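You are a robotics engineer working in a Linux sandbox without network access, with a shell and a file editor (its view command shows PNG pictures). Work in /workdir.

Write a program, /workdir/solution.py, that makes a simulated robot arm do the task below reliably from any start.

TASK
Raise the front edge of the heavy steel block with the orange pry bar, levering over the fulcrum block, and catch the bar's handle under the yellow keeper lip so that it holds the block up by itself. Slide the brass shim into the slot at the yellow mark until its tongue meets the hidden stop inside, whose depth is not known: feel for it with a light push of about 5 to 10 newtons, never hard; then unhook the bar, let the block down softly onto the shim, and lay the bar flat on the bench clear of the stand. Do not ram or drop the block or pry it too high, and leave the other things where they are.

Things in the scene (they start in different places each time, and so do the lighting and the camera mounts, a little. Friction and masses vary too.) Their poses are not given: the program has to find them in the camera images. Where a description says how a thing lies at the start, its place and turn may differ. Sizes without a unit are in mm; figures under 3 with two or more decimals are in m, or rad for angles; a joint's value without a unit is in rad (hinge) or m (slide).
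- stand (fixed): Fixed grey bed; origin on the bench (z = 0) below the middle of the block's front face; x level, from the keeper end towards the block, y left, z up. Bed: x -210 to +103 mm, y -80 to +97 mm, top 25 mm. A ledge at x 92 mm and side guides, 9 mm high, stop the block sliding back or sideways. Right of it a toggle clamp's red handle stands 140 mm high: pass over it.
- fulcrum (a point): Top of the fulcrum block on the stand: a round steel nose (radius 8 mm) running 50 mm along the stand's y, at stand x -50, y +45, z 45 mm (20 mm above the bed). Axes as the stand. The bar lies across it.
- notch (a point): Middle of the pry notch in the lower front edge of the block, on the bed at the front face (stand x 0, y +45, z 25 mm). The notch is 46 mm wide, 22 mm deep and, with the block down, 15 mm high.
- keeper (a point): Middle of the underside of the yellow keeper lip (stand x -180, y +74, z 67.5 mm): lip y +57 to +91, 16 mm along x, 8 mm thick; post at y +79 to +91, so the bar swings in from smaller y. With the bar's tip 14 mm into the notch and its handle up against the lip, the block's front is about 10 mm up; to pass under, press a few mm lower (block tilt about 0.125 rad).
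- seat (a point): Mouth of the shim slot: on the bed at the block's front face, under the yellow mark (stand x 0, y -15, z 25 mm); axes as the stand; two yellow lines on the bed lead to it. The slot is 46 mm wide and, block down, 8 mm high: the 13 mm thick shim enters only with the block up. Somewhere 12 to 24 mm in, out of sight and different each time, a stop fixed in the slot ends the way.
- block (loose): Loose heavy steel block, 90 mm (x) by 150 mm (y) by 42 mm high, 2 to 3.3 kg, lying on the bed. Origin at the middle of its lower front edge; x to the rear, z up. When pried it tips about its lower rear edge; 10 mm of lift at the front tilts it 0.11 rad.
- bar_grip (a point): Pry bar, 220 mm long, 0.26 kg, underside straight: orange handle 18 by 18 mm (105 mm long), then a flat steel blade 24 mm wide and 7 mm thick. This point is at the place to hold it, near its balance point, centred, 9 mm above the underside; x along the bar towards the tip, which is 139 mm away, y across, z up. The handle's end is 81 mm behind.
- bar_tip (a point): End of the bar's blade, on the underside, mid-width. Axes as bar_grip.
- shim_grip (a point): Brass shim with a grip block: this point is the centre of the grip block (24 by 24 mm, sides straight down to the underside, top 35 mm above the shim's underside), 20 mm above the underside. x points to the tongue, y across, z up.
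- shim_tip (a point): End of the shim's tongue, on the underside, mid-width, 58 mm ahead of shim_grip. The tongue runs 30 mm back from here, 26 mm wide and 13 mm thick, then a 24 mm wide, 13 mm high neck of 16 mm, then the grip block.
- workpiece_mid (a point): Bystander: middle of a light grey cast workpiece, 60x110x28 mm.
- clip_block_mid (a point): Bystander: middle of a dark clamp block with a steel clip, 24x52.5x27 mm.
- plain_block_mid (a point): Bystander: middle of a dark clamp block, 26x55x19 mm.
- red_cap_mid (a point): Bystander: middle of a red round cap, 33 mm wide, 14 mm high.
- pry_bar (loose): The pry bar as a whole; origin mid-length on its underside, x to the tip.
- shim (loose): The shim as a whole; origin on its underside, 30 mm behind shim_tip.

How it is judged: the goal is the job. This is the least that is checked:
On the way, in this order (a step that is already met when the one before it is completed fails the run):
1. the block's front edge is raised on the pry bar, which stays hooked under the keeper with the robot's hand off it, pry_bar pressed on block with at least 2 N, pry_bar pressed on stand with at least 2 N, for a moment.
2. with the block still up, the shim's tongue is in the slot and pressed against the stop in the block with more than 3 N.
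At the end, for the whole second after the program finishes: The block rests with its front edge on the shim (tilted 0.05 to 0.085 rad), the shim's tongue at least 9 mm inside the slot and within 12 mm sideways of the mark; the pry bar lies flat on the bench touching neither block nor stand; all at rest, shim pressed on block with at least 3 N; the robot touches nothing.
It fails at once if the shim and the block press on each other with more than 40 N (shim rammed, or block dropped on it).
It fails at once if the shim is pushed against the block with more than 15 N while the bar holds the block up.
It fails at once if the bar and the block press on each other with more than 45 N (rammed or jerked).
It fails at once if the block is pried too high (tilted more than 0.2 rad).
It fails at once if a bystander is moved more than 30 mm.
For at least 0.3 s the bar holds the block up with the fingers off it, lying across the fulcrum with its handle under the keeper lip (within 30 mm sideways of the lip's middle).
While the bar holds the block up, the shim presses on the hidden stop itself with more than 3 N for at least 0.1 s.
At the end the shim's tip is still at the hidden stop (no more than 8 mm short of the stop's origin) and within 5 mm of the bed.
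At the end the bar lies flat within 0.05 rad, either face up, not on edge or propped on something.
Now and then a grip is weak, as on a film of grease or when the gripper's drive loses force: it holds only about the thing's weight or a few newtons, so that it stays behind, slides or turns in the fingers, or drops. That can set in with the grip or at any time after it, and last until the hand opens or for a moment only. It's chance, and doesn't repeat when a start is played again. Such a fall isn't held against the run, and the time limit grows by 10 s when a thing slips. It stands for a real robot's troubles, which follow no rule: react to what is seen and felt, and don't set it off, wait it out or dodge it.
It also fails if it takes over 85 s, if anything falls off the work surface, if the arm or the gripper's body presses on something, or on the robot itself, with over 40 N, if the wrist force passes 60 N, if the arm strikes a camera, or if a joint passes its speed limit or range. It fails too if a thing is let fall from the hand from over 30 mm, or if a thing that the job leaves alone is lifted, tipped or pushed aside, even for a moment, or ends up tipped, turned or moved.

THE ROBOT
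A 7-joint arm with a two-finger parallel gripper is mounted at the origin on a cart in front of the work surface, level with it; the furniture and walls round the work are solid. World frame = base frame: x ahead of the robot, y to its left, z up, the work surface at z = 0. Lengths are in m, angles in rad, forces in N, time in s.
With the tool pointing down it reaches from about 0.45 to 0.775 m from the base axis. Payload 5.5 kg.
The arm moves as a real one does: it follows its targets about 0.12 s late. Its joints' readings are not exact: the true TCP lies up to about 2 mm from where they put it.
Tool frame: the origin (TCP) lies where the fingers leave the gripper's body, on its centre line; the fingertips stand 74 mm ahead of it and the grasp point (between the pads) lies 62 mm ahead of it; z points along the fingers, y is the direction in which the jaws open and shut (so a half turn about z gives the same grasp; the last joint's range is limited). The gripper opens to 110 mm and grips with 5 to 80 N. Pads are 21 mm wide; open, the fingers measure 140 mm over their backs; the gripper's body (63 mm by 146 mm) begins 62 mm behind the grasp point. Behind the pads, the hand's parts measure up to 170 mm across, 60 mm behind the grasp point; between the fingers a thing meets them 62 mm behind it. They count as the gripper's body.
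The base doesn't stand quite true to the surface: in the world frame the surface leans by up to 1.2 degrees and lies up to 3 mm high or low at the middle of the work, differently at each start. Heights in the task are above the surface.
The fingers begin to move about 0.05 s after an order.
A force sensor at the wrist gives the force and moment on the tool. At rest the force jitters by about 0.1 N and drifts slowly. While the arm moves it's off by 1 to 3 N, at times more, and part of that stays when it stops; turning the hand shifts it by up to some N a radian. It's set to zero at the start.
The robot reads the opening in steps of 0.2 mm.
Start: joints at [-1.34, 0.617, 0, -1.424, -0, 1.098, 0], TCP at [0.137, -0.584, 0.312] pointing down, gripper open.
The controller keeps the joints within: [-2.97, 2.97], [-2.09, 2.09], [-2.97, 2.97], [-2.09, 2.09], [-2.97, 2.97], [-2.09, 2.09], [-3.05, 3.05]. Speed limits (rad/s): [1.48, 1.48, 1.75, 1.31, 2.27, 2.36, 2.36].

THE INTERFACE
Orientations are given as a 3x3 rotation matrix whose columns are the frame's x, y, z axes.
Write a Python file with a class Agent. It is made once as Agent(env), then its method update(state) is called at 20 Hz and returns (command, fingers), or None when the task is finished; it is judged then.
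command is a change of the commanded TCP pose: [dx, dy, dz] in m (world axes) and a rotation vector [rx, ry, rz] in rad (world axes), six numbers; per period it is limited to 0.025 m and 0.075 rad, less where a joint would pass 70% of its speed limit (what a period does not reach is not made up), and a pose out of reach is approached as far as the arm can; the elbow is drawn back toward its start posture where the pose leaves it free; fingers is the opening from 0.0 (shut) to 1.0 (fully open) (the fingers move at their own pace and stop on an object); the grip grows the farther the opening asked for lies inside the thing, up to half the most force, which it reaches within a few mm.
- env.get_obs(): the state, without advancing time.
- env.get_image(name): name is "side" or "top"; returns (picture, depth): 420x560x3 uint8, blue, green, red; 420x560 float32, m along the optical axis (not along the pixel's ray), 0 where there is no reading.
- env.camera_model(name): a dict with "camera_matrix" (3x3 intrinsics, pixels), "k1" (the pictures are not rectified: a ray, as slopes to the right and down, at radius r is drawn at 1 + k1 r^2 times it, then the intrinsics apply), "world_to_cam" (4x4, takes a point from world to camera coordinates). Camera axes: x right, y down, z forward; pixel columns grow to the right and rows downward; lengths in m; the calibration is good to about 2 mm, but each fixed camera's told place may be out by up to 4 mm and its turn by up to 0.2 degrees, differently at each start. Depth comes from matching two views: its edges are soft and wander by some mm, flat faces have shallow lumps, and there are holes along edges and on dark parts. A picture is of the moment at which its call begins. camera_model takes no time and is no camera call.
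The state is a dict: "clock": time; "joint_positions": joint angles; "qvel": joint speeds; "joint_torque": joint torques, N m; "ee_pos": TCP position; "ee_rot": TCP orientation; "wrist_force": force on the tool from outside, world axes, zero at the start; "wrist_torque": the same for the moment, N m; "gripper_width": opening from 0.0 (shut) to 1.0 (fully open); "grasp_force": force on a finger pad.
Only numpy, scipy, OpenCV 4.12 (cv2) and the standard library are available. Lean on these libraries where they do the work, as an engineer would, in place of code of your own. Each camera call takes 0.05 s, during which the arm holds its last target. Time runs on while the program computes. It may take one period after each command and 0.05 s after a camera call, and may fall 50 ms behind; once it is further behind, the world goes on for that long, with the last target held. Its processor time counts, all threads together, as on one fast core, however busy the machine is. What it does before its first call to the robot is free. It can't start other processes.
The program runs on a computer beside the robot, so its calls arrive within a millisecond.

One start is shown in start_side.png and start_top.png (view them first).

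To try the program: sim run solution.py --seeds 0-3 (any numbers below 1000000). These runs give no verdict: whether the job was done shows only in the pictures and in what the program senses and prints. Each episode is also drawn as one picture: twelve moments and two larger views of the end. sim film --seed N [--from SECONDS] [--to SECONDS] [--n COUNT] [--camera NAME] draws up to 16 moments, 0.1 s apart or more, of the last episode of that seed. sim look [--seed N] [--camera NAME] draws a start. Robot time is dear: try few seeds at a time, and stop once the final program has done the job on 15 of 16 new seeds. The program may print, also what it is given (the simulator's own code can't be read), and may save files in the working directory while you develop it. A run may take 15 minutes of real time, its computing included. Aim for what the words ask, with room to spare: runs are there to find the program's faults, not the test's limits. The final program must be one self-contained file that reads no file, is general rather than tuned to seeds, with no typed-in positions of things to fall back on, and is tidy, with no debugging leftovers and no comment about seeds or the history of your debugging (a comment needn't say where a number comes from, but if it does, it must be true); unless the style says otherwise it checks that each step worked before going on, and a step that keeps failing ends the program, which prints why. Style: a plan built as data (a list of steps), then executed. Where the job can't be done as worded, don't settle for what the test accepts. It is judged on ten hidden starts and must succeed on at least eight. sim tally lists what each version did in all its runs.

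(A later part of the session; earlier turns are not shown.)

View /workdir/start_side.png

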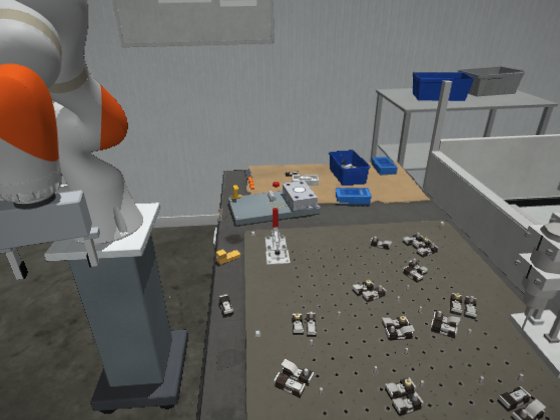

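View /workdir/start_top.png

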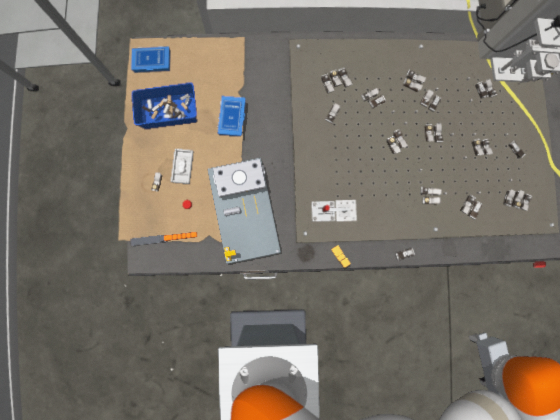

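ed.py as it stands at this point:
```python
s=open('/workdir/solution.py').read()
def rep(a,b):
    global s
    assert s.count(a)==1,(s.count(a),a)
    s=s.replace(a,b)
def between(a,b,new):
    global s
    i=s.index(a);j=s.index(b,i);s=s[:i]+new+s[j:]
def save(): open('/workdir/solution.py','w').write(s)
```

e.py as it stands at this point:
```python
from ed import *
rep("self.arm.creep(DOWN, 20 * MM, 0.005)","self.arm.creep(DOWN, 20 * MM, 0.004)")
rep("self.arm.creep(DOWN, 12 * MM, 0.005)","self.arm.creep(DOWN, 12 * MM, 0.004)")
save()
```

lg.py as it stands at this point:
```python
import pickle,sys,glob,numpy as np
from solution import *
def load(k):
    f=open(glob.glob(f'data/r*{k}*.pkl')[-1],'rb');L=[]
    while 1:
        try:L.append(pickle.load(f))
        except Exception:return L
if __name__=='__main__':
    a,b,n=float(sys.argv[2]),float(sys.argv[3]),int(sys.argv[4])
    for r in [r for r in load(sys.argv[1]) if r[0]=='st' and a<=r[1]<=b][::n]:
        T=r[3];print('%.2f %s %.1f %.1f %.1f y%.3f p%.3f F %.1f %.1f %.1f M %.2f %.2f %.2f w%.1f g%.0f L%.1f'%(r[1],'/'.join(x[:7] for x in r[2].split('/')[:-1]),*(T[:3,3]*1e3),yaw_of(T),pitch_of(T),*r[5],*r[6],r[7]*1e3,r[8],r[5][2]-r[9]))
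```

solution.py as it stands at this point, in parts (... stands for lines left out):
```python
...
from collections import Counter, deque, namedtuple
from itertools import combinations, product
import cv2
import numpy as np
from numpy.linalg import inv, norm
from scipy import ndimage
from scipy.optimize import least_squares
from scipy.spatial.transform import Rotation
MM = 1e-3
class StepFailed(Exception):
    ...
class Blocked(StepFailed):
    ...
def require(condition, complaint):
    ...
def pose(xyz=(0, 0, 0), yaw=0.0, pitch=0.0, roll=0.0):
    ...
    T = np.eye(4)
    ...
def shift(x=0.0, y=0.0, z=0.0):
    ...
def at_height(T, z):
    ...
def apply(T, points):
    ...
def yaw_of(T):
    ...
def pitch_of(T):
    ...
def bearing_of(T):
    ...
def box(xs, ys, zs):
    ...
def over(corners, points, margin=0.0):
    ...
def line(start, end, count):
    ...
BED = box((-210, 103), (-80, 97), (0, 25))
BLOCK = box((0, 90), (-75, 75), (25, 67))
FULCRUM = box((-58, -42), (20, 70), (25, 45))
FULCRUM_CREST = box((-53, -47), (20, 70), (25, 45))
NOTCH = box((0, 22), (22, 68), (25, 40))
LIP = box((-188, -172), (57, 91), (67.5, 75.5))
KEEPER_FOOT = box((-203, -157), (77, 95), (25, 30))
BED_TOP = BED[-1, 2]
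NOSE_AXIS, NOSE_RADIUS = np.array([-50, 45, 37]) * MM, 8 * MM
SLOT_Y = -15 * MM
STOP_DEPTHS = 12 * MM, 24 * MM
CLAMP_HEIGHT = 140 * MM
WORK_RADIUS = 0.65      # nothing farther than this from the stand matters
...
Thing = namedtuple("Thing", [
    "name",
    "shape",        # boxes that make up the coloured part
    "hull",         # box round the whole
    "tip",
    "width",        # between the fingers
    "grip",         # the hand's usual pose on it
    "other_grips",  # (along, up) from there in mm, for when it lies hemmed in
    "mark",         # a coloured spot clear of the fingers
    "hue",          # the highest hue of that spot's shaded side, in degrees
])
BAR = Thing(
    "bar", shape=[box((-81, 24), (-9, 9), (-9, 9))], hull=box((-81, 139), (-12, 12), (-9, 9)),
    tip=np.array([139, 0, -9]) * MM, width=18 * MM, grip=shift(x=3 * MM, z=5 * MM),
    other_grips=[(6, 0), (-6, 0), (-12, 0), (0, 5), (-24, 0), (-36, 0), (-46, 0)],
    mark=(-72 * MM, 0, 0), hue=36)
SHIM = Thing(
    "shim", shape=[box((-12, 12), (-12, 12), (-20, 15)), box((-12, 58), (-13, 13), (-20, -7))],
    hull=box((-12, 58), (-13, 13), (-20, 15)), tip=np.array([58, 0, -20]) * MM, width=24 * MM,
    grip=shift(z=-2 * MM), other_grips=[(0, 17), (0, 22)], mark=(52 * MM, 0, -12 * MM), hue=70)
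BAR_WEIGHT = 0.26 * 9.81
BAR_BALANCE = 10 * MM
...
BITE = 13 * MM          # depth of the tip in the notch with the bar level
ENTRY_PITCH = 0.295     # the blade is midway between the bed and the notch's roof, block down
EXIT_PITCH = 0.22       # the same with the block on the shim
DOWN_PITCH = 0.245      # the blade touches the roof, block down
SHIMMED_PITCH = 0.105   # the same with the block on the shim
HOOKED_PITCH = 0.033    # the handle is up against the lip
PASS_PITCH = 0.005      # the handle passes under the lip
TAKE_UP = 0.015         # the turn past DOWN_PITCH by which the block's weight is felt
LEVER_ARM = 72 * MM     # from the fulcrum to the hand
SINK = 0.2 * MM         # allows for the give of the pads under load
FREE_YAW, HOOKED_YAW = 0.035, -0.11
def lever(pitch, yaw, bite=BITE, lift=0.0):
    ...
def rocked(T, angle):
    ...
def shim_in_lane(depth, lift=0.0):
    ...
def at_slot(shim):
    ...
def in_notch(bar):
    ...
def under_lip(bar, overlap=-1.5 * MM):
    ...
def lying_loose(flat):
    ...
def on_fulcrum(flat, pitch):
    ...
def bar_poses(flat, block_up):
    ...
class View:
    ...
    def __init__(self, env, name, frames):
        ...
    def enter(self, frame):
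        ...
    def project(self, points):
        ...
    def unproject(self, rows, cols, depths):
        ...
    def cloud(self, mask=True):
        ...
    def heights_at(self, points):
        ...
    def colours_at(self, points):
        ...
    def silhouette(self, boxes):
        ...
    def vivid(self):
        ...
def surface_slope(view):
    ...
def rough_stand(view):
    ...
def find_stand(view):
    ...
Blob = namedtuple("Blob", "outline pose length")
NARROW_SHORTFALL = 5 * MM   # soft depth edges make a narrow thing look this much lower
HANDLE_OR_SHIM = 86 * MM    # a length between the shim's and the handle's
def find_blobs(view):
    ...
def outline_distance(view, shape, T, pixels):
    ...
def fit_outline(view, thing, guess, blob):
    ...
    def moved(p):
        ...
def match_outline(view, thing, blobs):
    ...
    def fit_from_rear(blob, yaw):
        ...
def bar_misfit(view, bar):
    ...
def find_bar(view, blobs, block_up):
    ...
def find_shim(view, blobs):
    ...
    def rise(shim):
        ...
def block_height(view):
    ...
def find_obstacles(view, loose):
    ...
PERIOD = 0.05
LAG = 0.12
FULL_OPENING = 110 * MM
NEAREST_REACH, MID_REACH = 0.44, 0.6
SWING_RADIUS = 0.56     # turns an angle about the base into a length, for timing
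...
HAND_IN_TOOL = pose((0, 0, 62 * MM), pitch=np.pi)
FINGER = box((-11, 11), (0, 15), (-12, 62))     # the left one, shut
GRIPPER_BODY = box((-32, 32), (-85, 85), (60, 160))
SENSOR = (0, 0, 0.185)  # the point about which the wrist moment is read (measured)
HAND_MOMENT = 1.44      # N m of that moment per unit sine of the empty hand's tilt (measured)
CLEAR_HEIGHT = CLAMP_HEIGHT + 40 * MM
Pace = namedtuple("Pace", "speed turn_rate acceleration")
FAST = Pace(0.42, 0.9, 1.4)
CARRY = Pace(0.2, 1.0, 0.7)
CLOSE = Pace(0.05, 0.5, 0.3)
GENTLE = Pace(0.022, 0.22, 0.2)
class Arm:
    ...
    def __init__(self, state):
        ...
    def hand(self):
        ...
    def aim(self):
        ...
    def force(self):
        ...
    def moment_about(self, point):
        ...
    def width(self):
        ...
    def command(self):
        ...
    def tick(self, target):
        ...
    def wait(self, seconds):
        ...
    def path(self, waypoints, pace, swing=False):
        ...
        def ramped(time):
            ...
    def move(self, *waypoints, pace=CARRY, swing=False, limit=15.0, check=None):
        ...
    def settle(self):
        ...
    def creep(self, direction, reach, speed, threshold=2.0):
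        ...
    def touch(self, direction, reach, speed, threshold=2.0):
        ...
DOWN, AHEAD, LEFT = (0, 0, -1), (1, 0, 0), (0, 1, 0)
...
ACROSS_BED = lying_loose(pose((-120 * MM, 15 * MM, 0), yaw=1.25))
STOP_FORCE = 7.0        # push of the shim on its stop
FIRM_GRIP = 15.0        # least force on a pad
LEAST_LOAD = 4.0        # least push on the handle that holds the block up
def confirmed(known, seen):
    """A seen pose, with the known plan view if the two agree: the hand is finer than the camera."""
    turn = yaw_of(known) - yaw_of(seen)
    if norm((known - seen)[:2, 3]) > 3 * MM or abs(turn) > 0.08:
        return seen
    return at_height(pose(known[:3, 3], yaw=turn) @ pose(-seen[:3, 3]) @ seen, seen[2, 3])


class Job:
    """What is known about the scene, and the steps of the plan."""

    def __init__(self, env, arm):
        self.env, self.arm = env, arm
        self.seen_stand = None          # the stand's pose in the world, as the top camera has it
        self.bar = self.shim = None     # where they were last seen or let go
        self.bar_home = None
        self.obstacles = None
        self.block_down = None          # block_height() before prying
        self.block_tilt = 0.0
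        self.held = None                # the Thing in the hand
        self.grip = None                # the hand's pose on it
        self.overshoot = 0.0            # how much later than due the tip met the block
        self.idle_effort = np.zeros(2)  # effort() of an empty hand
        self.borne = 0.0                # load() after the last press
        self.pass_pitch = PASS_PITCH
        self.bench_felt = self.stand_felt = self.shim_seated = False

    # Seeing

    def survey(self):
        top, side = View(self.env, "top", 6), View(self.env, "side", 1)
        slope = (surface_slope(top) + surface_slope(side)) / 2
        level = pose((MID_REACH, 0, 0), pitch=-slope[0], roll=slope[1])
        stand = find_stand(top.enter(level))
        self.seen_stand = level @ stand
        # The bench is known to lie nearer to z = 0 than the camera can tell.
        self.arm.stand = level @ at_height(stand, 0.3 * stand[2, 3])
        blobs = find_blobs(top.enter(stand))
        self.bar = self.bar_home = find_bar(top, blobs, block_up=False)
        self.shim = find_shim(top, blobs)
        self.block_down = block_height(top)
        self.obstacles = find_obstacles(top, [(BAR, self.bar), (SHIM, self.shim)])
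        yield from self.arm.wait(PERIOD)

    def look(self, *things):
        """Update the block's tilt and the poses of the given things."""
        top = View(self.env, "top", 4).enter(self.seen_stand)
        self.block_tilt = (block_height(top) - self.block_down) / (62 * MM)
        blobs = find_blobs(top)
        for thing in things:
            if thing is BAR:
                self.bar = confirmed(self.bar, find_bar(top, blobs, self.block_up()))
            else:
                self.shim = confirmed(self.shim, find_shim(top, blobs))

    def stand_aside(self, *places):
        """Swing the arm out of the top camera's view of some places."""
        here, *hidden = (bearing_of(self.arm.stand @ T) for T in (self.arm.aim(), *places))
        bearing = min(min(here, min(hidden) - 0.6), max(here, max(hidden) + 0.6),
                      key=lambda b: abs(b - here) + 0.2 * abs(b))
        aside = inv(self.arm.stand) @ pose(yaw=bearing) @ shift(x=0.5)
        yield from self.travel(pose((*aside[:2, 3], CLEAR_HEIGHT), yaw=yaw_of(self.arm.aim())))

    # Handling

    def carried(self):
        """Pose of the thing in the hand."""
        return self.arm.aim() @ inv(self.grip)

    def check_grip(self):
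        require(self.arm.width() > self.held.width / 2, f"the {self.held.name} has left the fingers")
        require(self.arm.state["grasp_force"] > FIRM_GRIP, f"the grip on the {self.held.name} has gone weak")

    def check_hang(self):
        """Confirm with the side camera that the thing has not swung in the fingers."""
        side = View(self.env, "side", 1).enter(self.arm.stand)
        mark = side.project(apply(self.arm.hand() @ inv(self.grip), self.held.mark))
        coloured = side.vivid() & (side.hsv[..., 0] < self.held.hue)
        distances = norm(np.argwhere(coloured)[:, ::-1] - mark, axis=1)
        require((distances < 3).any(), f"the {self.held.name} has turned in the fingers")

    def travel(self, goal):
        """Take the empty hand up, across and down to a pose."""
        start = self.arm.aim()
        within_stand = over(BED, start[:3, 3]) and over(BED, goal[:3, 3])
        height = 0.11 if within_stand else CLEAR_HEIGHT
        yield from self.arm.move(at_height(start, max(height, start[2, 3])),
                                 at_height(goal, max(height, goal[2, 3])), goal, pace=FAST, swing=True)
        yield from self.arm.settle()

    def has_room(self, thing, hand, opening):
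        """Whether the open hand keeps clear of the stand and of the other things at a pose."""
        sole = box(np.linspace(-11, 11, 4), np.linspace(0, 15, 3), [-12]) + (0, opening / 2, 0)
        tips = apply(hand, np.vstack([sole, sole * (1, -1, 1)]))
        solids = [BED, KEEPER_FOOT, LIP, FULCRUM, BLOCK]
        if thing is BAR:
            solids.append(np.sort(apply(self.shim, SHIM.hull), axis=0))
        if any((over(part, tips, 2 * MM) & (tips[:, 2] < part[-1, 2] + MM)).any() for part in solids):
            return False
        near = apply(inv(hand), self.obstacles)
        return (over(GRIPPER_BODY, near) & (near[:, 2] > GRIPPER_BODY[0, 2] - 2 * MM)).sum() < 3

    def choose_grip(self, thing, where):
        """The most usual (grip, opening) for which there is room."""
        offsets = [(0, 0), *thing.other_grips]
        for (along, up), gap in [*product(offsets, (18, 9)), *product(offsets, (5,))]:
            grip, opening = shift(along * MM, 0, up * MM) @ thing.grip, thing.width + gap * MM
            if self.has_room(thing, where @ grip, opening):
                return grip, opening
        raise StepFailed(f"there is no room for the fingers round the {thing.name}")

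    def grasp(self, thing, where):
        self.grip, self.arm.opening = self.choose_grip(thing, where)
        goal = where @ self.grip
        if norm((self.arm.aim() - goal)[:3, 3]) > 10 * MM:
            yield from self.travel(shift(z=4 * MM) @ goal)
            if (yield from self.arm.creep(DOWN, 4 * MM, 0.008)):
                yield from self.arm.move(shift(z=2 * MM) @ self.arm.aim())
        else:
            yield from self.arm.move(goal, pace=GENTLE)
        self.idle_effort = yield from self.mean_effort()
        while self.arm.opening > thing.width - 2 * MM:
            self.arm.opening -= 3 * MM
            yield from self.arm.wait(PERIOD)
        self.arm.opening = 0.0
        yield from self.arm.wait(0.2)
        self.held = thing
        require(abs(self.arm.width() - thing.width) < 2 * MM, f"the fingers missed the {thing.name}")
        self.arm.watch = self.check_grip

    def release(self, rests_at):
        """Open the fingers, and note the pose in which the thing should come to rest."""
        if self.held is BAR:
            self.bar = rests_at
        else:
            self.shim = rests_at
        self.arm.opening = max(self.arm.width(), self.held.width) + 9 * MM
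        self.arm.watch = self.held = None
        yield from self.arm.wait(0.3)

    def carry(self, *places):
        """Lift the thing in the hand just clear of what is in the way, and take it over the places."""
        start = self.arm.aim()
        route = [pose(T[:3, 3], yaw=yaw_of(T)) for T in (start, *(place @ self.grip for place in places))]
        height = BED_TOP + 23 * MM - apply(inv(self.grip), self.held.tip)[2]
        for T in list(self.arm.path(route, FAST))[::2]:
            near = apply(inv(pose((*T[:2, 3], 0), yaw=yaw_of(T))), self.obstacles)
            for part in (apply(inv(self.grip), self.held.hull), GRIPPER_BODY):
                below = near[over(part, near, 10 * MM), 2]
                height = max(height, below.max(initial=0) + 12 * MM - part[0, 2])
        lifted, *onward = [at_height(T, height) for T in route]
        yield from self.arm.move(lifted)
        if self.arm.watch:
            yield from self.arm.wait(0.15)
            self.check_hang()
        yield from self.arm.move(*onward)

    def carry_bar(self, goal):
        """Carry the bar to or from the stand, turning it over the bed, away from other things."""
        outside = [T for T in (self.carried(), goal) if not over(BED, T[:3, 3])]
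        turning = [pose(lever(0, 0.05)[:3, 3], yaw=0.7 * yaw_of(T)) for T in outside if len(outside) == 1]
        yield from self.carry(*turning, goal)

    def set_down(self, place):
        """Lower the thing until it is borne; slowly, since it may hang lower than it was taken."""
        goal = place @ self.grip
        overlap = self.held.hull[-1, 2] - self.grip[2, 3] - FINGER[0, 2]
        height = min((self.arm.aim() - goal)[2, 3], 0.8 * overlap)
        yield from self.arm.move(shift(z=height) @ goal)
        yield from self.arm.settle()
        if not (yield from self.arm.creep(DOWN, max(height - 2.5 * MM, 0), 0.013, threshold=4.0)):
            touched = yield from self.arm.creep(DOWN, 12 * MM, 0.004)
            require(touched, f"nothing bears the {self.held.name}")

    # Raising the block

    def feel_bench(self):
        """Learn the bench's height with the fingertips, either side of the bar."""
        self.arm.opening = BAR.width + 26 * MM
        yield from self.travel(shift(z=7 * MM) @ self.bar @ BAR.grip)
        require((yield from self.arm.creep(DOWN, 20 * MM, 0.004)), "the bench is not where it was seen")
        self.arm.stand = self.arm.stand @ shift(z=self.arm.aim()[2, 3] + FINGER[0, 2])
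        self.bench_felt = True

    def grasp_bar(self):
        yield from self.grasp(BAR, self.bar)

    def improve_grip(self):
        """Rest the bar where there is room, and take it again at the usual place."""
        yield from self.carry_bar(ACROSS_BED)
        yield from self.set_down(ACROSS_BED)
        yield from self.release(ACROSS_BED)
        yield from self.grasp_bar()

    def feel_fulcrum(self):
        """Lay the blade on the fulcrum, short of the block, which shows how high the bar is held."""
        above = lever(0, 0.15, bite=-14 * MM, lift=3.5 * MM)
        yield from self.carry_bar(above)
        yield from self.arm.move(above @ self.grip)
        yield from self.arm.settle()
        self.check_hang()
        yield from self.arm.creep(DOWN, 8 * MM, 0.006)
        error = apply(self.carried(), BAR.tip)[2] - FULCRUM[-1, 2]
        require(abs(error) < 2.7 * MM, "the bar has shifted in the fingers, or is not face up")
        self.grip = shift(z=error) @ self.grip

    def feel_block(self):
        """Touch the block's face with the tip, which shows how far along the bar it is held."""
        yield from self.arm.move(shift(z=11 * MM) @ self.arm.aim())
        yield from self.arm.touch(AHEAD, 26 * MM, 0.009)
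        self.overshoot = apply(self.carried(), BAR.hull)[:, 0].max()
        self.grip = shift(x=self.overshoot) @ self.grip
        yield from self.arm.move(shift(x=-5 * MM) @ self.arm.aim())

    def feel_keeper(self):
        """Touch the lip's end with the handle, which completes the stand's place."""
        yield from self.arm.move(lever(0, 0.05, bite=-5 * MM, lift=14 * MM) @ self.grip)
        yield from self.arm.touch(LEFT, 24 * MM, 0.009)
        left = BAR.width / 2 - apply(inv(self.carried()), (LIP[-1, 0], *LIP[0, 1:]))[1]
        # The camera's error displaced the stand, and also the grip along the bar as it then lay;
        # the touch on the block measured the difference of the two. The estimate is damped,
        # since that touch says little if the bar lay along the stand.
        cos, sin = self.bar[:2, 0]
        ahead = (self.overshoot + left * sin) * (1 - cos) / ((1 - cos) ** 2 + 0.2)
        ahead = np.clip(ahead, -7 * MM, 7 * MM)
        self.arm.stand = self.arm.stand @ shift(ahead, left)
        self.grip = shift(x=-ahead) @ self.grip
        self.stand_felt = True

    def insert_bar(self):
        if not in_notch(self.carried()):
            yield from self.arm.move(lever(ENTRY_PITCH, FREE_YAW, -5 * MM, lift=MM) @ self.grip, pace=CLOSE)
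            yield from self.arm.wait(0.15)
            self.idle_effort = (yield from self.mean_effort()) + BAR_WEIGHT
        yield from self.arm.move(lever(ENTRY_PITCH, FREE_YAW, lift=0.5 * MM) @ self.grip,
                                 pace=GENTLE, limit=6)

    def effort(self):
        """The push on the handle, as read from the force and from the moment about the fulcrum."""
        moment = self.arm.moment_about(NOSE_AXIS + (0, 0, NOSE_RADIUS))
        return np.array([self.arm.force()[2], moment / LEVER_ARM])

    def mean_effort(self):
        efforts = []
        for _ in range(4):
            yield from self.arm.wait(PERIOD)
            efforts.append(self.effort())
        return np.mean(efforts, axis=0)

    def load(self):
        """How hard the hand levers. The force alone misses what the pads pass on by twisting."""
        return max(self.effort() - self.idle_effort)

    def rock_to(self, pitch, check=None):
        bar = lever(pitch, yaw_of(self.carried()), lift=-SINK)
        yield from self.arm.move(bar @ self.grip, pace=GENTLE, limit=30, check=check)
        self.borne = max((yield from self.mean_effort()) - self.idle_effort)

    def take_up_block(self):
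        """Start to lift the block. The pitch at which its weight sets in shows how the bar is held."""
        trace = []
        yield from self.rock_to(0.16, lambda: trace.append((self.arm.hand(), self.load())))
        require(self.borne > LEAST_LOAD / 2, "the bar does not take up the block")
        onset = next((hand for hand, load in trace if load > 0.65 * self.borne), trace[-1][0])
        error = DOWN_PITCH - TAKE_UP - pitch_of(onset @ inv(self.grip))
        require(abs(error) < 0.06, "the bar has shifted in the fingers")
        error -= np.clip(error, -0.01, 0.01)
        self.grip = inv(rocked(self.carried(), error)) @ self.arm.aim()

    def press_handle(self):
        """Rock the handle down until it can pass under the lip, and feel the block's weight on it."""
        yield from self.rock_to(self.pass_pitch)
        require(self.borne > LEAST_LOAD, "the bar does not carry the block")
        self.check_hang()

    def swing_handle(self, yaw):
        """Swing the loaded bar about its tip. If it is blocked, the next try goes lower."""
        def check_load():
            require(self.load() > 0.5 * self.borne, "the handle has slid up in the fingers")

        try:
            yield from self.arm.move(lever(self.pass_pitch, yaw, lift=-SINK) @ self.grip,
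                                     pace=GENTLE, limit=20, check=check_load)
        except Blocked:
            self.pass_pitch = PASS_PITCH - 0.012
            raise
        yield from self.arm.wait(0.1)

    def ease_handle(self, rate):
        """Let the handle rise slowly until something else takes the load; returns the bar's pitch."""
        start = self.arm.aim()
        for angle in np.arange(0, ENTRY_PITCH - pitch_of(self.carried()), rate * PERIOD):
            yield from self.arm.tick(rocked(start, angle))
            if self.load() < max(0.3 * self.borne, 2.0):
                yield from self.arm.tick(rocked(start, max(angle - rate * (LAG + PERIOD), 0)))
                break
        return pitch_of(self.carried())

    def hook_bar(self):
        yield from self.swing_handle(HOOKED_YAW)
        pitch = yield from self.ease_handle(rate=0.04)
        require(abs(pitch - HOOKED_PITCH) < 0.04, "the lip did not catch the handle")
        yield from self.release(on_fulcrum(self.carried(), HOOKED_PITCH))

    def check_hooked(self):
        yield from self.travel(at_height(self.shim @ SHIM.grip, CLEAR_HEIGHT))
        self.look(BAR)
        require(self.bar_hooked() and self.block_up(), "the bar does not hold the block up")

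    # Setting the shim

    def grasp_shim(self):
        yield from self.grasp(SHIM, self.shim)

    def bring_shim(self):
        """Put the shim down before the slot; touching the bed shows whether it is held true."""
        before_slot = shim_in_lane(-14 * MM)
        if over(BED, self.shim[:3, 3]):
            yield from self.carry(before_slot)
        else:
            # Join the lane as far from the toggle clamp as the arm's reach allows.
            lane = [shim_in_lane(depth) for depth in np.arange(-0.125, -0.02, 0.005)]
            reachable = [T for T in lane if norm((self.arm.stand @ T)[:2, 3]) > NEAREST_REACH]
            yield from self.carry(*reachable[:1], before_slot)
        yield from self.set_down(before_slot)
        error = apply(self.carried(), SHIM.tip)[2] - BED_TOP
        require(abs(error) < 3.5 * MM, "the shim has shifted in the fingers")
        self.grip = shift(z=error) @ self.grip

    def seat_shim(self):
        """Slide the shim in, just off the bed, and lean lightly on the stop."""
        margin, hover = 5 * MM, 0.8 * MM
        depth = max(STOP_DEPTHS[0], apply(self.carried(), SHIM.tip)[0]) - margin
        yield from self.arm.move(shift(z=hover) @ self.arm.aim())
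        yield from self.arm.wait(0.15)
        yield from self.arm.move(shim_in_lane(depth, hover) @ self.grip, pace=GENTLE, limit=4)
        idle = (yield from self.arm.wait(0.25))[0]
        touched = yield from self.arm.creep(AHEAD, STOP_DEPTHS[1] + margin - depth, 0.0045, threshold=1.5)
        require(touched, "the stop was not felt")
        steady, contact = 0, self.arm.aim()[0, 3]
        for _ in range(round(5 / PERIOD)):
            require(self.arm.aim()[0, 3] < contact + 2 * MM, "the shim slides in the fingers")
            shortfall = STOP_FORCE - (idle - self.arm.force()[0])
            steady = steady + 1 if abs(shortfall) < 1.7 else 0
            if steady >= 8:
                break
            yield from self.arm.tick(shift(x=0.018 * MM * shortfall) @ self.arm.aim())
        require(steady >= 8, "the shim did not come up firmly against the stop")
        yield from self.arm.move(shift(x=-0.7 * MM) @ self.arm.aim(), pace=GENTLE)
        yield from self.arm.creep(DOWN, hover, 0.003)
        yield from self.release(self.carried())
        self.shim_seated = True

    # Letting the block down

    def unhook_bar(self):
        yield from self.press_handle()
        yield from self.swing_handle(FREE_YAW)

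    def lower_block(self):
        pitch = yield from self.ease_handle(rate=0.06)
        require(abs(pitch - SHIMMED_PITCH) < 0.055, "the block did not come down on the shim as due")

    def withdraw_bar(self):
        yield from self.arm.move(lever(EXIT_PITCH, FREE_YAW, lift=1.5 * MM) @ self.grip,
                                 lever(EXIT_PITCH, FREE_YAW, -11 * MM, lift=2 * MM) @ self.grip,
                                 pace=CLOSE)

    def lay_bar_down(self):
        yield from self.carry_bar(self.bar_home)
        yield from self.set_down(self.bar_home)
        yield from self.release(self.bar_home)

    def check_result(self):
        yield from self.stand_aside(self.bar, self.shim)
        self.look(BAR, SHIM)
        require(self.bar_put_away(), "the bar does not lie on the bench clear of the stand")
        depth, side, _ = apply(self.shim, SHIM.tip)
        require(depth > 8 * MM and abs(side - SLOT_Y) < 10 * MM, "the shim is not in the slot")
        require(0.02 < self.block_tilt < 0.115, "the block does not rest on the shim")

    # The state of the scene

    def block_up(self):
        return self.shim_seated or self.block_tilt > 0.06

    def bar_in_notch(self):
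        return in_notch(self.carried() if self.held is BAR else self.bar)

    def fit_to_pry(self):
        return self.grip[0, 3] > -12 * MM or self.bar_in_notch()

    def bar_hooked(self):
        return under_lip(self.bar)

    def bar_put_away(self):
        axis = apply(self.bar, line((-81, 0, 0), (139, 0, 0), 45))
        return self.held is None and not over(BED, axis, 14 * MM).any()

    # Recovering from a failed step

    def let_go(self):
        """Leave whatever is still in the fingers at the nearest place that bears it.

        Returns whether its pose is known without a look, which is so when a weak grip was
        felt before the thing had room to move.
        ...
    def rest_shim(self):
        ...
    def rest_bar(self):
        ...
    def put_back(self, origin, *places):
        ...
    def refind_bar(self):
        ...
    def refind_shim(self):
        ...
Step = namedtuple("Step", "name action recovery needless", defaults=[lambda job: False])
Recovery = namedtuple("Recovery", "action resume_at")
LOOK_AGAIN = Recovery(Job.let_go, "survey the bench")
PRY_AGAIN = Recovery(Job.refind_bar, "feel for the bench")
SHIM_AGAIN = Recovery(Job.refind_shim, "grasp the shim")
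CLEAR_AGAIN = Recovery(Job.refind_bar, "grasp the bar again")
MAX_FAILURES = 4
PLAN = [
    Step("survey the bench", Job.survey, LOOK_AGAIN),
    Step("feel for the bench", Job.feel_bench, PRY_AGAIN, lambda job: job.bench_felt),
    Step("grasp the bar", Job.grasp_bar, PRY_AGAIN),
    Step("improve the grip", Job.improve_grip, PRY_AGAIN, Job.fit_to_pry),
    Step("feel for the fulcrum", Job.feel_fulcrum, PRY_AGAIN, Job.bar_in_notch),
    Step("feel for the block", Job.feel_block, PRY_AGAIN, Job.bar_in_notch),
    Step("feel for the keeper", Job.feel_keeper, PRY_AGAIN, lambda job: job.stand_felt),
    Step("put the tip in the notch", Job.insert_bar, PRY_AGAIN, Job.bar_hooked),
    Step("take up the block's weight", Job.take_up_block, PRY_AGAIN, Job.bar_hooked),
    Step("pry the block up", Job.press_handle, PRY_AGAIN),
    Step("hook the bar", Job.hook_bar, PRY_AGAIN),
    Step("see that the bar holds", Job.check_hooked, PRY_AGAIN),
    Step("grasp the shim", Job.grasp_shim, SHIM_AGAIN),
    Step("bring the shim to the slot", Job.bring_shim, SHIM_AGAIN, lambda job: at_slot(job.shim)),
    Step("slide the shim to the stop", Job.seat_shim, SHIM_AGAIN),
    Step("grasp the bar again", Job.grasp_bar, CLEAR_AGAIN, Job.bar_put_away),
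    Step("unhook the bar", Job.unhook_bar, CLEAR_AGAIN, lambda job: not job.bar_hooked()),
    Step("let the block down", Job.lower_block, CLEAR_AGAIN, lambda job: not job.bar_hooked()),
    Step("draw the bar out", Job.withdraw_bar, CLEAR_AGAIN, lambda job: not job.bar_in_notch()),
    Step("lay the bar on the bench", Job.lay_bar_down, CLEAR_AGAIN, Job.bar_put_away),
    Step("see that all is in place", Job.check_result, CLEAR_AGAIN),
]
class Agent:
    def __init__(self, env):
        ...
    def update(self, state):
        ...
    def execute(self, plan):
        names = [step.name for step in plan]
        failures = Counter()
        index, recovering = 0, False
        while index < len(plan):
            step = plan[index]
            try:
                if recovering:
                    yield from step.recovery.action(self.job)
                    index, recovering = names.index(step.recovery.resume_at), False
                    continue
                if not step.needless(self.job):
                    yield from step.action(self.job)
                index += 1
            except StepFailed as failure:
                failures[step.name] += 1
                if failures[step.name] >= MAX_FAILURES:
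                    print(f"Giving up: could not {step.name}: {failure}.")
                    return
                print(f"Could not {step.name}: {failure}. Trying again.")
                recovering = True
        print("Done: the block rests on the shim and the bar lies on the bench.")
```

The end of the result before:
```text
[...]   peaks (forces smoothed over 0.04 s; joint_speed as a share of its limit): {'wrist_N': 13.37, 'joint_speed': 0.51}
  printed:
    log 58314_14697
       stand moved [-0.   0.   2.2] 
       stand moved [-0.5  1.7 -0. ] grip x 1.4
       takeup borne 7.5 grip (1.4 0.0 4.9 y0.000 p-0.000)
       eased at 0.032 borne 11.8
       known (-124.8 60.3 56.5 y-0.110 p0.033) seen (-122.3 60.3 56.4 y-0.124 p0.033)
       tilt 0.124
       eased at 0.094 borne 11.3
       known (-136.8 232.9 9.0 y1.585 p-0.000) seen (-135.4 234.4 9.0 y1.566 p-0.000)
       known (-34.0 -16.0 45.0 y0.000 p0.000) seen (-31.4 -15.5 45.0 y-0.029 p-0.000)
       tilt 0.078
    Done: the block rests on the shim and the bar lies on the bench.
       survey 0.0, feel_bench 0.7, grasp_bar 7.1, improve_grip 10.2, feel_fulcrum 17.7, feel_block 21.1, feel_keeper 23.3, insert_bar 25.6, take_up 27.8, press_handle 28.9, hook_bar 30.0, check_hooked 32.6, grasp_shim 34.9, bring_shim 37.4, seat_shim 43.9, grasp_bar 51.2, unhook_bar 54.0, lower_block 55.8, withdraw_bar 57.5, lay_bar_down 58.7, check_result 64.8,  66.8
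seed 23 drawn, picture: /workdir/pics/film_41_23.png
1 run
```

```bash
cd /workdir && cat > e.py <<'E'
from ed import *
rep("""        print("Done: the block rests on the shim and the bar lies on the bench.")""","""        print(f"Done: {self.job.outcome()}.")""")
rep("""    # Recovering from a failed step
""","""    def outcome(self):
        depth = apply(self.shim, SHIM.tip)[0]
        return (f"the shim is {depth / MM:.0f} mm into the slot, the block rests on it "
                f"(tilt about {self.block_tilt:.2f} rad) and the bar lies on the bench")

    # Recovering from a failed step
""")
save()
E
python3 e.py; python3 - <<'E'
import ast,re,collections
s=open('/workdir/solution.py').read();t=ast.parse(s)
names=set()
for n in ast.walk(t):
    if isinstance(n,(ast.FunctionDef,ast.ClassDef)):names.add(n.name)
    if isinstance(n,ast.Name) and isinstance(n.ctx,ast.Store):names.add(n.id)
    if isinstance(n,ast.Attribute) and isinstance(n.ctx,ast.Store):names.add(n.attr)
    if isinstance(n,ast.alias):names.add(n.asname or n.name)
    if isinstance(n,ast.arg):names.add(n.arg)
print('once:',[n for n in names if len(re.findall(r'\b%s\b'%n,s))<2])
print(max(map(len,s.splitlines())),len(s.splitlines()))
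E
grep -n -i "seed\|debug\|open(\|print(\|pickle" solution.py; md5sum solution.py; sim run solution.py --seeds 100-103
```

```text
once: ['update']
109 1149
1145:                    print(f"Giving up: could not {step.name}: {failure}.")
1147:                print(f"Could not {step.name}: {failure}. Trying again.")
1149:        print(f"Done: {self.job.outcome()}.")
63bc5e17693d613bacdb0ec0099c0e96  solution.py
seed 100: ran (68.1 s, 0.4 s of it while the program computed)
  peaks (forces smoothed over 0.04 s; joint_speed as a share of its limit): {'wrist_N': 17.34, 'joint_speed': 0.54}
  printed:
    Could not slide the shim to the stop: the shim slides in the fingers. Trying again.
    Done: the shim is 16 mm into the slot, the block rests on it (tilt about 0.06 rad) and the bar lies on the bench.
seed 101: ran (76.42 s, 0.37 s of it while the program computed)
  peaks (forces smoothed over 0.04 s; joint_speed as a share of its limit): {'wrist_N': 13.79, 'joint_speed': 0.61}
  printed:
    Could not slide the shim to the stop: the shim slides in the fingers. Trying again.
    Could not slide the shim to the stop: the shim slides in the fingers. Trying again.
    Done: the shim is 23 mm into the slot, the block rests on it (tilt about 0.07 rad) and the bar lies on the bench.
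seed 102: ran (59.45 s, 0.4 s of it while the program computed)
  peaks (forces smoothed over 0.04 s; joint_speed as a share of its limit): {'wrist_N': 16.03, 'joint_speed': 0.54}
  printed:
    Done: the shim is 27 mm into the slot, the block rests on it (tilt about 0.07 rad) and the bar lies on the bench.
seed 103: ran (56.54 s, 0.34 s of it while the program computed)
  peaks (forces smoothed over 0.04 s; joint_speed as a share of its limit): {'wrist_N': 11.78, 'joint_speed': 0.59}
  printed:
    Done: the shim is 17 mm into the slot, the block rests on it (tilt about 0.06 rad) and the bar lies on the bench.
seed 100 drawn, picture: /workdir/pics/film_45_100.png
seed 101 drawn, picture: /workdir/pics/film_45_101.png
seed 102 drawn, picture: /workdir/pics/film_45_102.png
seed 103 drawn, picture: /workdir/pics/film_45_103.png
4 run
```

```bash
cd /workdir && cat solution.py parts/devtail.py > dev.py; sim run dev.py --seeds 100-101
```

```text
seed 100: ran (62.8 s, 0.5 s of it while the program computed)
  peaks (forces smoothed over 0.04 s; joint_speed as a share of its limit): {'wrist_N': 11.52, 'joint_speed': 0.54}
  printed:
    log 53240_15758
       stand moved [ 0.   0.  -1.6] 
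       stand moved [1.7 5.3 0. ] grip x -2.1
       takeup borne 6.9 grip (-2.1 0.0 4.6 y0.000 p0.000)
       eased at 0.034 borne 9.3
       known (-124.8 60.3 56.5 y-0.110 p0.033) seen (-122.8 58.7 56.4 y-0.134 p0.033)
       tilt 0.112
       eased at 0.010 borne 8.9
    Could not let the block down: the block did not come down on the shim as due. Trying again.
       at 46.1417
       eased at 0.010 borne 8.9
       known (-125.8 40.1 62.1 y0.035 p0.105) seen (-121.7 39.6 61.6 y0.036 p0.105)
       tilt 0.065
       known (-186.7 243.9 9.0 y1.508 p-0.000) seen (-186.9 241.2 9.0 y1.503 p-0.000)
       known (-43.8 -16.0 45.0 y-0.000 p0.000) seen (-42.0 -16.6 45.0 y-0.014 p-0.000)
       tilt 0.060
    Done: the shim is 14 mm into the slot, the block rests on it (tilt about 0.06 rad) and the bar lies on the bench.
       survey 0.0, feel_bench 0.7, grasp_bar 8.0, feel_fulcrum 9.0, feel_block 14.1, feel_keeper 16.1, insert_bar 18.9, take_up 21.1, press_handle 22.1, hook_bar 23.3, check_hooked 25.9, grasp_shim 27.9, bring_shim 30.5, seat_shim 36.2, grasp_bar 41.3, unhook_bar 44.0, lower_block 45.8, refind_bar 46.1, grasp_bar 48.7, withdraw_bar 52.1, lay_bar_down 53.2, check_result 59.3,  61.2
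seed 101: ran (58.11 s, 0.46 s of it while the program computed)
  peaks (forces smoothed over 0.04 s; joint_speed as a share of its limit): {'wrist_N': 19.37, 'joint_speed': 0.59}
  printed:
    log 45038_15758
       stand moved [ 0.  -0.   1.8] 
       stand moved [ 0.1 -0.1  0. ] grip x 3.1
       takeup borne 9.9 grip (3.1 0.0 3.7 y-0.000 p-0.000)
       eased at 0.036 borne 13.6
       known (-124.8 60.3 56.5 y-0.110 p0.033) seen (-122.4 60.2 56.4 y-0.118 p0.033)
       tilt 0.122
       eased at 0.103 borne 13.7
       known (-157.5 231.7 9.0 y1.286 p-0.000) seen (-156.4 231.7 9.0 y1.285 p-0.000)
       known (-39.1 -16.0 45.0 y-0.000 p-0.000) seen (-35.5 -16.3 45.0 y0.042 p-0.000)
       tilt 0.076
    Done: the shim is 22 mm into the slot, the block rests on it (tilt about 0.08 rad) and the bar lies on the bench.
       survey 0.0, feel_bench 0.8, grasp_bar 7.0, feel_fulcrum 8.1, feel_block 13.1, feel_keeper 15.5, insert_bar 17.6, take_up 19.9, press_handle 20.9, hook_bar 22.0, check_hooked 24.6, grasp_shim 26.6, bring_shim 29.1, seat_shim 34.7, grasp_bar 41.3, unhook_bar 44.1, lower_block 45.9, withdraw_bar 47.8, lay_bar_down 48.9, check_result 54.6,  56.6
seed 100 drawn, picture: /workdir/pics/film_47_100.png
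seed 101 drawn, picture: /workdir/pics/film_47_101.png
2 run
```

```bash
cd /workdir && python3 lg.py 53240 43.8 47.2 1; cat > sl.py <<'E'
from lg import *
import glob
for f in sorted(glob.glob('data/r*.pkl')):
    L=[r for r in load(f[6:-4]) if r[0]=='st']
    S=[r for r in L if r[2]=='seat_shim/tick']
    C=[r for r in L if r[2].startswith('seat_shim/creep') and r[1]<S[0][1]]
    x=-np.array([r[5][0] for r in C]);ex=[x[i]-np.median(x[max(0,i-12):i]) for i in range(1,len(x)-6)]
    print(f,'advance %.2f'%((S[-1][4][0,3]-S[0][4][0,3])*1e3),'noise %.2f'%max(ex),'dur %.1f'%(S[-1][1]-S[0][1]))
E
python3 sl.py
```

```text
43.84 grasp_b/grasp/wait -121.7 59.9 61.3 y-0.110 p0.033 F -0.3 0.1 0.7 M 0.01 0.00 -0.11 w17.8 g40 L0.5
43.89 grasp_b/grasp/wait -121.7 59.9 61.3 y-0.110 p0.033 F -0.2 -0.1 0.9 M -0.05 -0.02 -0.10 w17.8 g40 L0.7
43.94 grasp_b/grasp/wait -121.7 59.9 61.3 y-0.110 p0.033 F -0.5 -0.2 1.0 M -0.05 -0.00 -0.10 w17.8 g40 L0.7
43.99 unhook_/press_h/rock_to/move -121.7 59.9 61.3 y-0.110 p0.033 F -0.3 -0.0 1.0 M -0.05 0.01 -0.11 w17.8 g40 L0.7
44.04 unhook_/press_h/rock_to/move -121.7 59.9 61.3 y-0.110 p0.033 F -0.3 -0.1 1.4 M -0.04 -0.00 -0.11 w17.8 g40 L1.1
44.09 unhook_/press_h/rock_to/move -121.7 59.9 61.3 y-0.110 p0.032 F -0.5 -0.0 3.6 M -0.05 0.11 -0.10 w17.8 g40 L3.5
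44.14 unhook_/press_h/rock_to/move -121.7 59.9 61.2 y-0.110 p0.030 F -2.0 -0.2 8.9 M -0.06 0.48 -0.12 w17.8 g40 L9.1
44.19 unhook_/press_h/rock_to/move -121.8 59.9 60.9 y-0.110 p0.026 F -2.4 -0.7 8.9 M -0.14 0.66 -0.13 w17.8 g40 L10.7
44.24 unhook_/press_h/rock_to/move -121.9 59.9 60.5 y-0.110 p0.020 F -2.4 -0.7 8.9 M -0.17 0.60 -0.12 w17.8 g40 L9.7
44.29 unhook_/press_h/rock_to/move -122.0 59.9 60.0 y-0.110 p0.015 F -2.4 -0.6 8.7 M -0.20 0.49 -0.11 w17.8 g40 L8.5
44.34 unhook_/press_h/rock_to/mean_ef/wait -122.1 59.9 59.7 y-0.110 p0.010 F -2.1 -0.6 8.7 M -0.19 0.44 -0.12 w17.8 g40 L8.4
44.39 unhook_/press_h/rock_to/mean_ef/wait -122.0 59.9 59.5 y-0.110 p0.007 F -1.8 -1.0 8.9 M -0.21 0.39 -0.11 w17.8 g40 L8.7
44.44 unhook_/press_h/rock_to/mean_ef/wait -122.1 59.9 59.4 y-0.110 p0.006 F -1.7 -0.5 9.0 M -0.19 0.35 -0.11 w17.8 g40 L8.7
44.49 unhook_/press_h/rock_to/mean_ef/wait -122.1 59.9 59.4 y-0.110 p0.005 F -1.7 -0.7 9.1 M -0.18 0.39 -0.10 w17.8 g40 L9.2
44.54 unhook_/swing_h/move -122.1 59.9 59.3 y-0.110 p0.005 F -1.8 -0.7 9.1 M -0.20 0.41 -0.14 w17.8 g40 L9.2
44.64 unhook_/swing_h/move -122.1 59.9 59.3 y-0.110 p0.005 F -1.9 -0.6 9.2 M -0.18 0.41 -0.13 w17.8 g40 L8.9
44.69 unhook_/swing_h/move -122.1 59.9 59.3 y-0.110 p0.005 F -2.0 -0.0 9.3 M -0.08 0.43 -0.12 w17.8 g40 L9.1
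44.74 unhook_/swing_h/move -122.1 59.7 59.3 y-0.108 p0.005 F -1.8 1.0 9.2 M 0.10 0.39 -0.09 w17.8 g40 L8.9
44.79 unhook_/swing_h/move -122.1 59.4 59.3 y-0.105 p0.005 F -1.7 1.8 8.8 M 0.33 0.39 -0.06 w17.8 g40 L8.7
44.84 unhook_/swing_h/move -122.1 58.8 59.3 y-0.100 p0.005 F -2.1 2.5 8.4 M 0.43 0.43 -0.02 w17.8 g40 L8.1
44.89 unhook_/swing_h/move -122.2 57.9 59.3 y-0.093 p0.005 F -2.1 3.2 8.1 M 0.50 0.45 0.03 w17.8 g40 L8.1
44.94 unhook_/swing_h/move -122.2 56.9 59.3 y-0.086 p0.005 F -2.1 3.6 8.4 M 0.56 0.51 0.07 w17.8 g40 L9.1
44.99 unhook_/swing_h/move -122.3 55.8 59.3 y-0.078 p0.005 F -2.5 4.2 8.5 M 0.63 0.52 0.10 w17.8 g40 L8.3
45.04 unhook_/swing_h/move -122.3 54.8 59.3 y-0.070 p0.005 F -2.3 3.7 7.7 M 0.65 0.53 0.14 w17.8 g40 L8.1
45.09 unhook_/swing_h/move -122.4 53.7 59.3 y-0.062 p0.005 F -2.3 4.0 8.3 M 0.69 0.51 0.16 w17.8 g40 L8.5
45.14 unhook_/swing_h/move -122.4 52.6 59.3 y-0.054 p0.005 F -2.3 3.6 8.5 M 0.70 0.50 0.17 w17.8 g40 L8.4
45.19 unhook_/swing_h/move -122.4 51.5 59.3 y-0.045 p0.005 F -2.7 4.2 8.4 M 0.73 0.50 0.19 w17.8 g40 L8.1
45.24 unhook_/swing_h/move -122.5 50.4 59.3 y-0.037 p0.005 F -2.3 3.8 7.7 M 0.74 0.47 0.21 w17.8 g40 L7.4
45.29 unhook_/swing_h/move -122.5 49.3 59.3 y-0.029 p0.005 F -2.0 3.9 7.6 M 0.76 0.43 0.21 w17.8 g40 L7.4
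45.34 unhook_/swing_h/move -122.5 48.2 59.3 y-0.021 p0.005 F -1.5 4.4 7.5 M 0.78 0.40 0.22 w17.8 g40 L8.2
45.39 unhook_/swing_h/move -122.6 47.1 59.3 y-0.013 p0.005 F -2.0 4.1 7.5 M 0.77 0.36 0.21 w17.8 g40 L7.2
45.44 unhook_/swing_h/move -122.6 46.0 59.3 y-0.005 p0.005 F -1.1 4.1 7.4 M 0.79 0.32 0.25 w17.8 g40 L8.1
45.49 unhook_/swing_h/move -122.6 45.0 59.3 y0.003 p0.005 F -0.7 4.3 7.1 M 0.81 0.27 0.23 w17.8 g40 L8.2
45.54 unhook_/swing_h/move -122.6 43.8 59.4 y0.011 p0.005 F -0.8 4.3 6.8 M 0.82 0.24 0.26 w17.8 g40 L7.4
45.59 unhook_/swing_h/move -122.6 42.8 59.4 y0.019 p0.005 F -0.4 4.3 7.0 M 0.82 0.20 0.25 w17.8 g40 L8.1
45.64 unhook_/swing_h/move -122.7 41.9 59.4 y0.025 p0.005 F -0.0 4.4 7.0 M 0.83 0.16 0.27 w17.8 g40 L8.6
45.69 unhook_/swing_h/wait -122.7 41.3 59.4 y0.030 p0.005 F -0.1 4.6 6.8 M 0.84 0.15 0.28 w17.8 g40 L7.9
45.74 unhook_/swing_h/wait -122.7 40.9 59.4 y0.033 p0.005 F -0.1 4.1 6.7 M 0.85 0.13 0.28 w17.8 g40 L7.7
45.79 lower_b/_e/ease_ha -122.7 40.7 59.4 y0.034 p0.004 F -0.2 4.2 6.9 M 0.83 0.14 0.27 w17.8 g40 L7.9
45.84 lower_b/_e/ease_ha -122.7 40.6 59.4 y0.035 p0.004 F -0.2 4.2 6.9 M 0.82 0.11 0.24 w17.8 g40 L7.3
45.89 lower_b/_e/ease_ha -122.7 40.6 59.4 y0.035 p0.005 F -0.5 4.3 6.8 M 0.81 0.13 0.24 w17.8 g40 L6.7
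45.94 lower_b/_e/ease_ha -122.7 40.6 59.4 y0.035 p0.006 F -0.4 4.1 6.4 M 0.82 0.11 0.24 w17.8 g40 L6.1
45.99 lower_b/_e/ease_ha -122.7 40.5 59.6 y0.035 p0.008 F 0.2 1.1 4.5 M 0.17 -0.10 0.04 w17.8 g40 L4.2
46.04 lower_b/_e/ease_ha -122.6 40.4 59.7 y0.035 p0.010 F 0.6 1.6 4.5 M 0.33 -0.17 0.13 w17.8 g40 L4.2
46.09 lower_b/_e/ease_ha -122.6 40.3 59.9 y0.035 p0.013 F -0.3 0.7 -2.2 M 0.03 -0.11 0.00 w17.8 g40 L-2.5
46.14 refind_/let_go/wait -122.7 40.2 60.0 y0.035 p0.016 F 0.5 0.5 -1.1 M 0.02 -0.09 0.01 w17.8 g40 L-1.2
46.19 refind_/let_go/wait -122.6 40.3 59.9 y0.035 p0.015 F 0.2 0.5 -1.6 M 0.04 -0.13 0.01 w17.8 g40 L-1.8
46.24 refind_/let_go/wait -122.7 40.2 59.7 y0.035 p0.012 F 0.2 0.6 -1.4 M 0.01 -0.11 0.01 w17.8 g40 L-1.7
46.29 refind_/let_go/wait -122.8 40.2 59.5 y0.035 p0.011 F 0.1 0.2 -1.3 M 0.02 -0.13 0.00 w17.8 g40 L-1.6
46.34 refind_/let_go/wait -122.8 40.2 59.5 y0.035 p0.010 F 0.3 0.5 -1.2 M 0.05 -0.11 0.01 w17.8 g40 L-1.5
46.39 refind_/let_go/wait -122.8 40.2 59.5 y0.035 p0.010 F 0.1 0.7 -1.3 M 0.04 -0.09 0.01 w17.8 g40 L-1.6
46.44 refind_/let_go/rest_ba/move -122.8 40.2 59.5 y0.035 p0.010 F 0.1 0.6 -1.3 M 0.03 -0.07 0.02 w17.8 g40 L-1.5
46.49 refind_/let_go/rest_ba/_e/ease_ha -122.8 40.2 59.5 y0.035 p0.010 F 0.1 0.8 -1.0 M 0.02 -0.07 -0.00 w17.8 g40 L-1.3
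46.54 refind_/let_go/rest_ba/_e/ease_ha -122.8 40.2 59.5 y0.035 p0.010 F -0.1 0.8 -1.1 M 0.04 -0.07 0.01 w17.8 g40 L-1.4
46.59 refind_/let_go/release/wait -122.8 40.2 59.5 y0.035 p0.010 F 0.1 0.6 -1.1 M 0.04 -0.06 -0.00 w17.8 g40 L-1.4
46.64 refind_/let_go/release/wait -122.8 40.2 59.5 y0.035 p0.010 F -0.0 0.8 -1.2 M 0.04 -0.07 -0.00 w17.8 g40 L-1.5
46.69 refind_/let_go/release/wait -122.8 40.2 59.5 y0.035 p0.010 F 0.1 0.5 0.4 M 0.01 -0.04 -0.01 w23.3 g0 L0.2
46.74 refind_/let_go/release/wait -122.8 40.2 59.5 y0.035 p0.010 F -0.0 0.4 0.4 M 0.02 -0.05 0.00 w25.6 g0 L0.1
46.79 refind_/let_go/release/wait -122.8 40.2 59.5 y0.035 p0.010 F -0.0 0.4 0.5 M 0.00 -0.04 0.01 w26.6 g0 L0.3
46.84 refind_/let_go/release/wait -122.8 40.2 59.5 y0.035 p0.010 F 0.0 0.5 0.5 M 0.01 -0.04 0.01 w26.9 g0 L0.2
46.89 refind_/stand_a/travel/move -122.8 40.3 59.5 y0.035 p0.010 F -0.1 0.4 0.6 M 0.02 -0.05 -0.00 w26.9 g0 L0.3
46.94 refind_/stand_a/travel/move -122.8 40.2 59.5 y0.035 p0.010 F -0.0 0.6 -0.2 M 0.01 -0.05 0.00 w26.9 g0 L-0.5
46.99 refind_/stand_a/travel/move -122.9 40.2 60.2 y0.035 p0.010 F 0.1 0.5 -1.5 M 0.03 -0.05 0.01 w26.9 g0 L-1.8
47.04 refind_/stand_a/travel/move -123.0 40.2 62.6 y0.035 p0.010 F 0.2 0.9 -2.1 M 0.02 -0.03 0.01 w26.9 g0 L-2.4
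47.09 refind_/stand_a/travel/move -123.0 40.2 67.7 y0.035 p0.011 F 0.2 1.3 -3.2 M 0.01 -0.04 0.00 w26.9 g0 L-3.5
47.14 refind_/stand_a/travel/move -123.0 40.2 76.0 y0.035 p0.011 F -0.1 0.9 -3.8 M 0.01 -0.03 0.00 w26.9 g0 L-4.1
47.19 refind_/stand_a/travel/move -123.0 40.2 87.7 y0.035 p0.011 F 0.8 1.6 -4.9 M 0.01 -0.04 0.02 w26.9 g0 L-3.2
data/r04467_14555.pkl advance 1.15 noise 0.38 dur 1.2
data/r07814_14555.pkl advance 1.35 noise 0.41 dur 1.3
data/r10991_14555.pkl advance 1.14 noise 0.60 dur 1.1
data/r27433_14635.pkl advance 1.22 noise 0.31 dur 1.1
data/r31152_14555.pkl advance 1.41 noise 0.26 dur 1.4
data/r45038_15758.pkl advance 1.38 noise 0.40 dur 1.6
data/r53240_15758.pkl advance 0.94 noise 0.31 dur 0.9
data/r58314_14697.pkl advance 1.07 noise 0.36 dur 1.0
```

```bash
cd /workdir && python3 - <<'E'
s=open('solution.py').read()
s=s.replace('''require(self.arm.aim()[0, 3] < contact + 2 * MM, "the shim slides in the fingers")''','''if steady and not hasattr(self,'once'): self.once=1;raise StepFailed('FORCED')
            require(self.arm.aim()[0, 3] < contact + 2 * MM, "the shim slides in the fingers")''')
open('t1.py','w').write(s+open('parts/devtail.py').read())
E
sim run t1.py --seeds 101; md5sum solution.py; sim run solution.py --seeds 104-107
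```

```text
seed 101: ran (66.48 s, 0.47 s of it while the program computed)
  peaks (forces smoothed over 0.04 s; joint_speed as a share of its limit): {'wrist_N': 13.29, 'joint_speed': 0.61}
  printed:
    log 45038_16335
       stand moved [ 0. -0.  2.] 
       stand moved [ 0.1 -0.1 -0. ] grip x 3.1
       takeup borne 9.7 grip (3.1 0.0 3.7 y-0.000 p-0.000)
       eased at 0.036 borne 14.0
       known (-124.8 60.3 56.5 y-0.110 p0.033) seen (-122.4 60.2 56.4 y-0.118 p0.033)
       tilt 0.122
    Could not slide the shim to the stop: FORCED. Trying again.
       at 39.5667
       known (-39.0 -16.0 45.0 y-0.000 p0.000) seen (-35.9 -16.5 45.0 y0.037 p-0.000)
       tilt 0.119
       eased at 0.100 borne 13.0
       known (-157.5 231.7 9.0 y1.286 p-0.000) seen (-156.4 231.6 9.0 y1.285 p-0.000)
       known (-35.2 -16.0 45.0 y-0.000 p-0.000) seen (-35.4 -16.6 45.0 y0.015 p-0.000)
       tilt 0.072
    Done: the shim is 23 mm into the slot, the block rests on it (tilt about 0.07 rad) and the bar lies on the bench.
       survey 0.0, feel_bench 0.8, grasp_bar 7.0, feel_fulcrum 8.0, feel_block 13.1, feel_keeper 15.5, insert_bar 17.6, take_up 19.8, press_handle 20.9, hook_bar 22.0, check_hooked 24.6, grasp_shim 26.5, bring_shim 29.0, seat_shim 34.6, refind_shim 39.6, grasp_shim 42.1, seat_shim 45.4, grasp_bar 49.7, unhook_bar 52.4, lower_block 54.2, withdraw_bar 56.1, lay_bar_down 57.2, check_result 63.0,  64.9
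seed 101 drawn, picture: /workdir/pics/film_48_101.png
1 run
63bc5e17693d613bacdb0ec0099c0e96  solution.py
seed 104: ran (59.01 s, 0.41 s of it while the program computed)
  peaks (forces smoothed over 0.04 s; joint_speed as a share of its limit): {'wrist_N': 14.97, 'joint_speed': 0.56}
  printed:
    Done: the shim is 22 mm into the slot, the block rests on it (tilt about 0.08 rad) and the bar lies on the bench.
seed 105: ran (70.4 s, 0.4 s of it while the program computed)
  peaks (forces smoothed over 0.04 s; joint_speed as a share of its limit): {'wrist_N': 11.28, 'joint_speed': 0.55}
  printed:
    Could not bring the shim to the slot: the shim has shifted in the fingers. Trying again.
    Done: the shim is 22 mm into the slot, the block rests on it (tilt about 0.07 rad) and the bar lies on the bench.
seed 106: ran (59.66 s, 0.36 s of it while the program computed)
  peaks (forces smoothed over 0.04 s; joint_speed as a share of its limit): {'wrist_N': 15.84, 'joint_speed': 0.62}
  printed:
    Done: the shim is 25 mm into the slot, the block rests on it (tilt about 0.07 rad) and the bar lies on the bench.
seed 107: ran (57.09 s, 0.34 s of it while the program computed)
  peaks (forces smoothed over 0.04 s; joint_speed as a share of its limit): {'wrist_N': 16.67, 'joint_speed': 0.64}
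  printed:
    Done: the shim is 18 mm into the slot, the block rests on it (tilt about 0.08 rad) and the bar lies on the bench.
seed 104 drawn, picture: /workdir/pics/film_52_104.png
seed 105 drawn, picture: /workdir/pics/film_52_105.png
seed 106 drawn, picture: /workdir/pics/film_52_106.png
seed 107 drawn, picture: /workdir/pics/film_52_107.png
4 run
```

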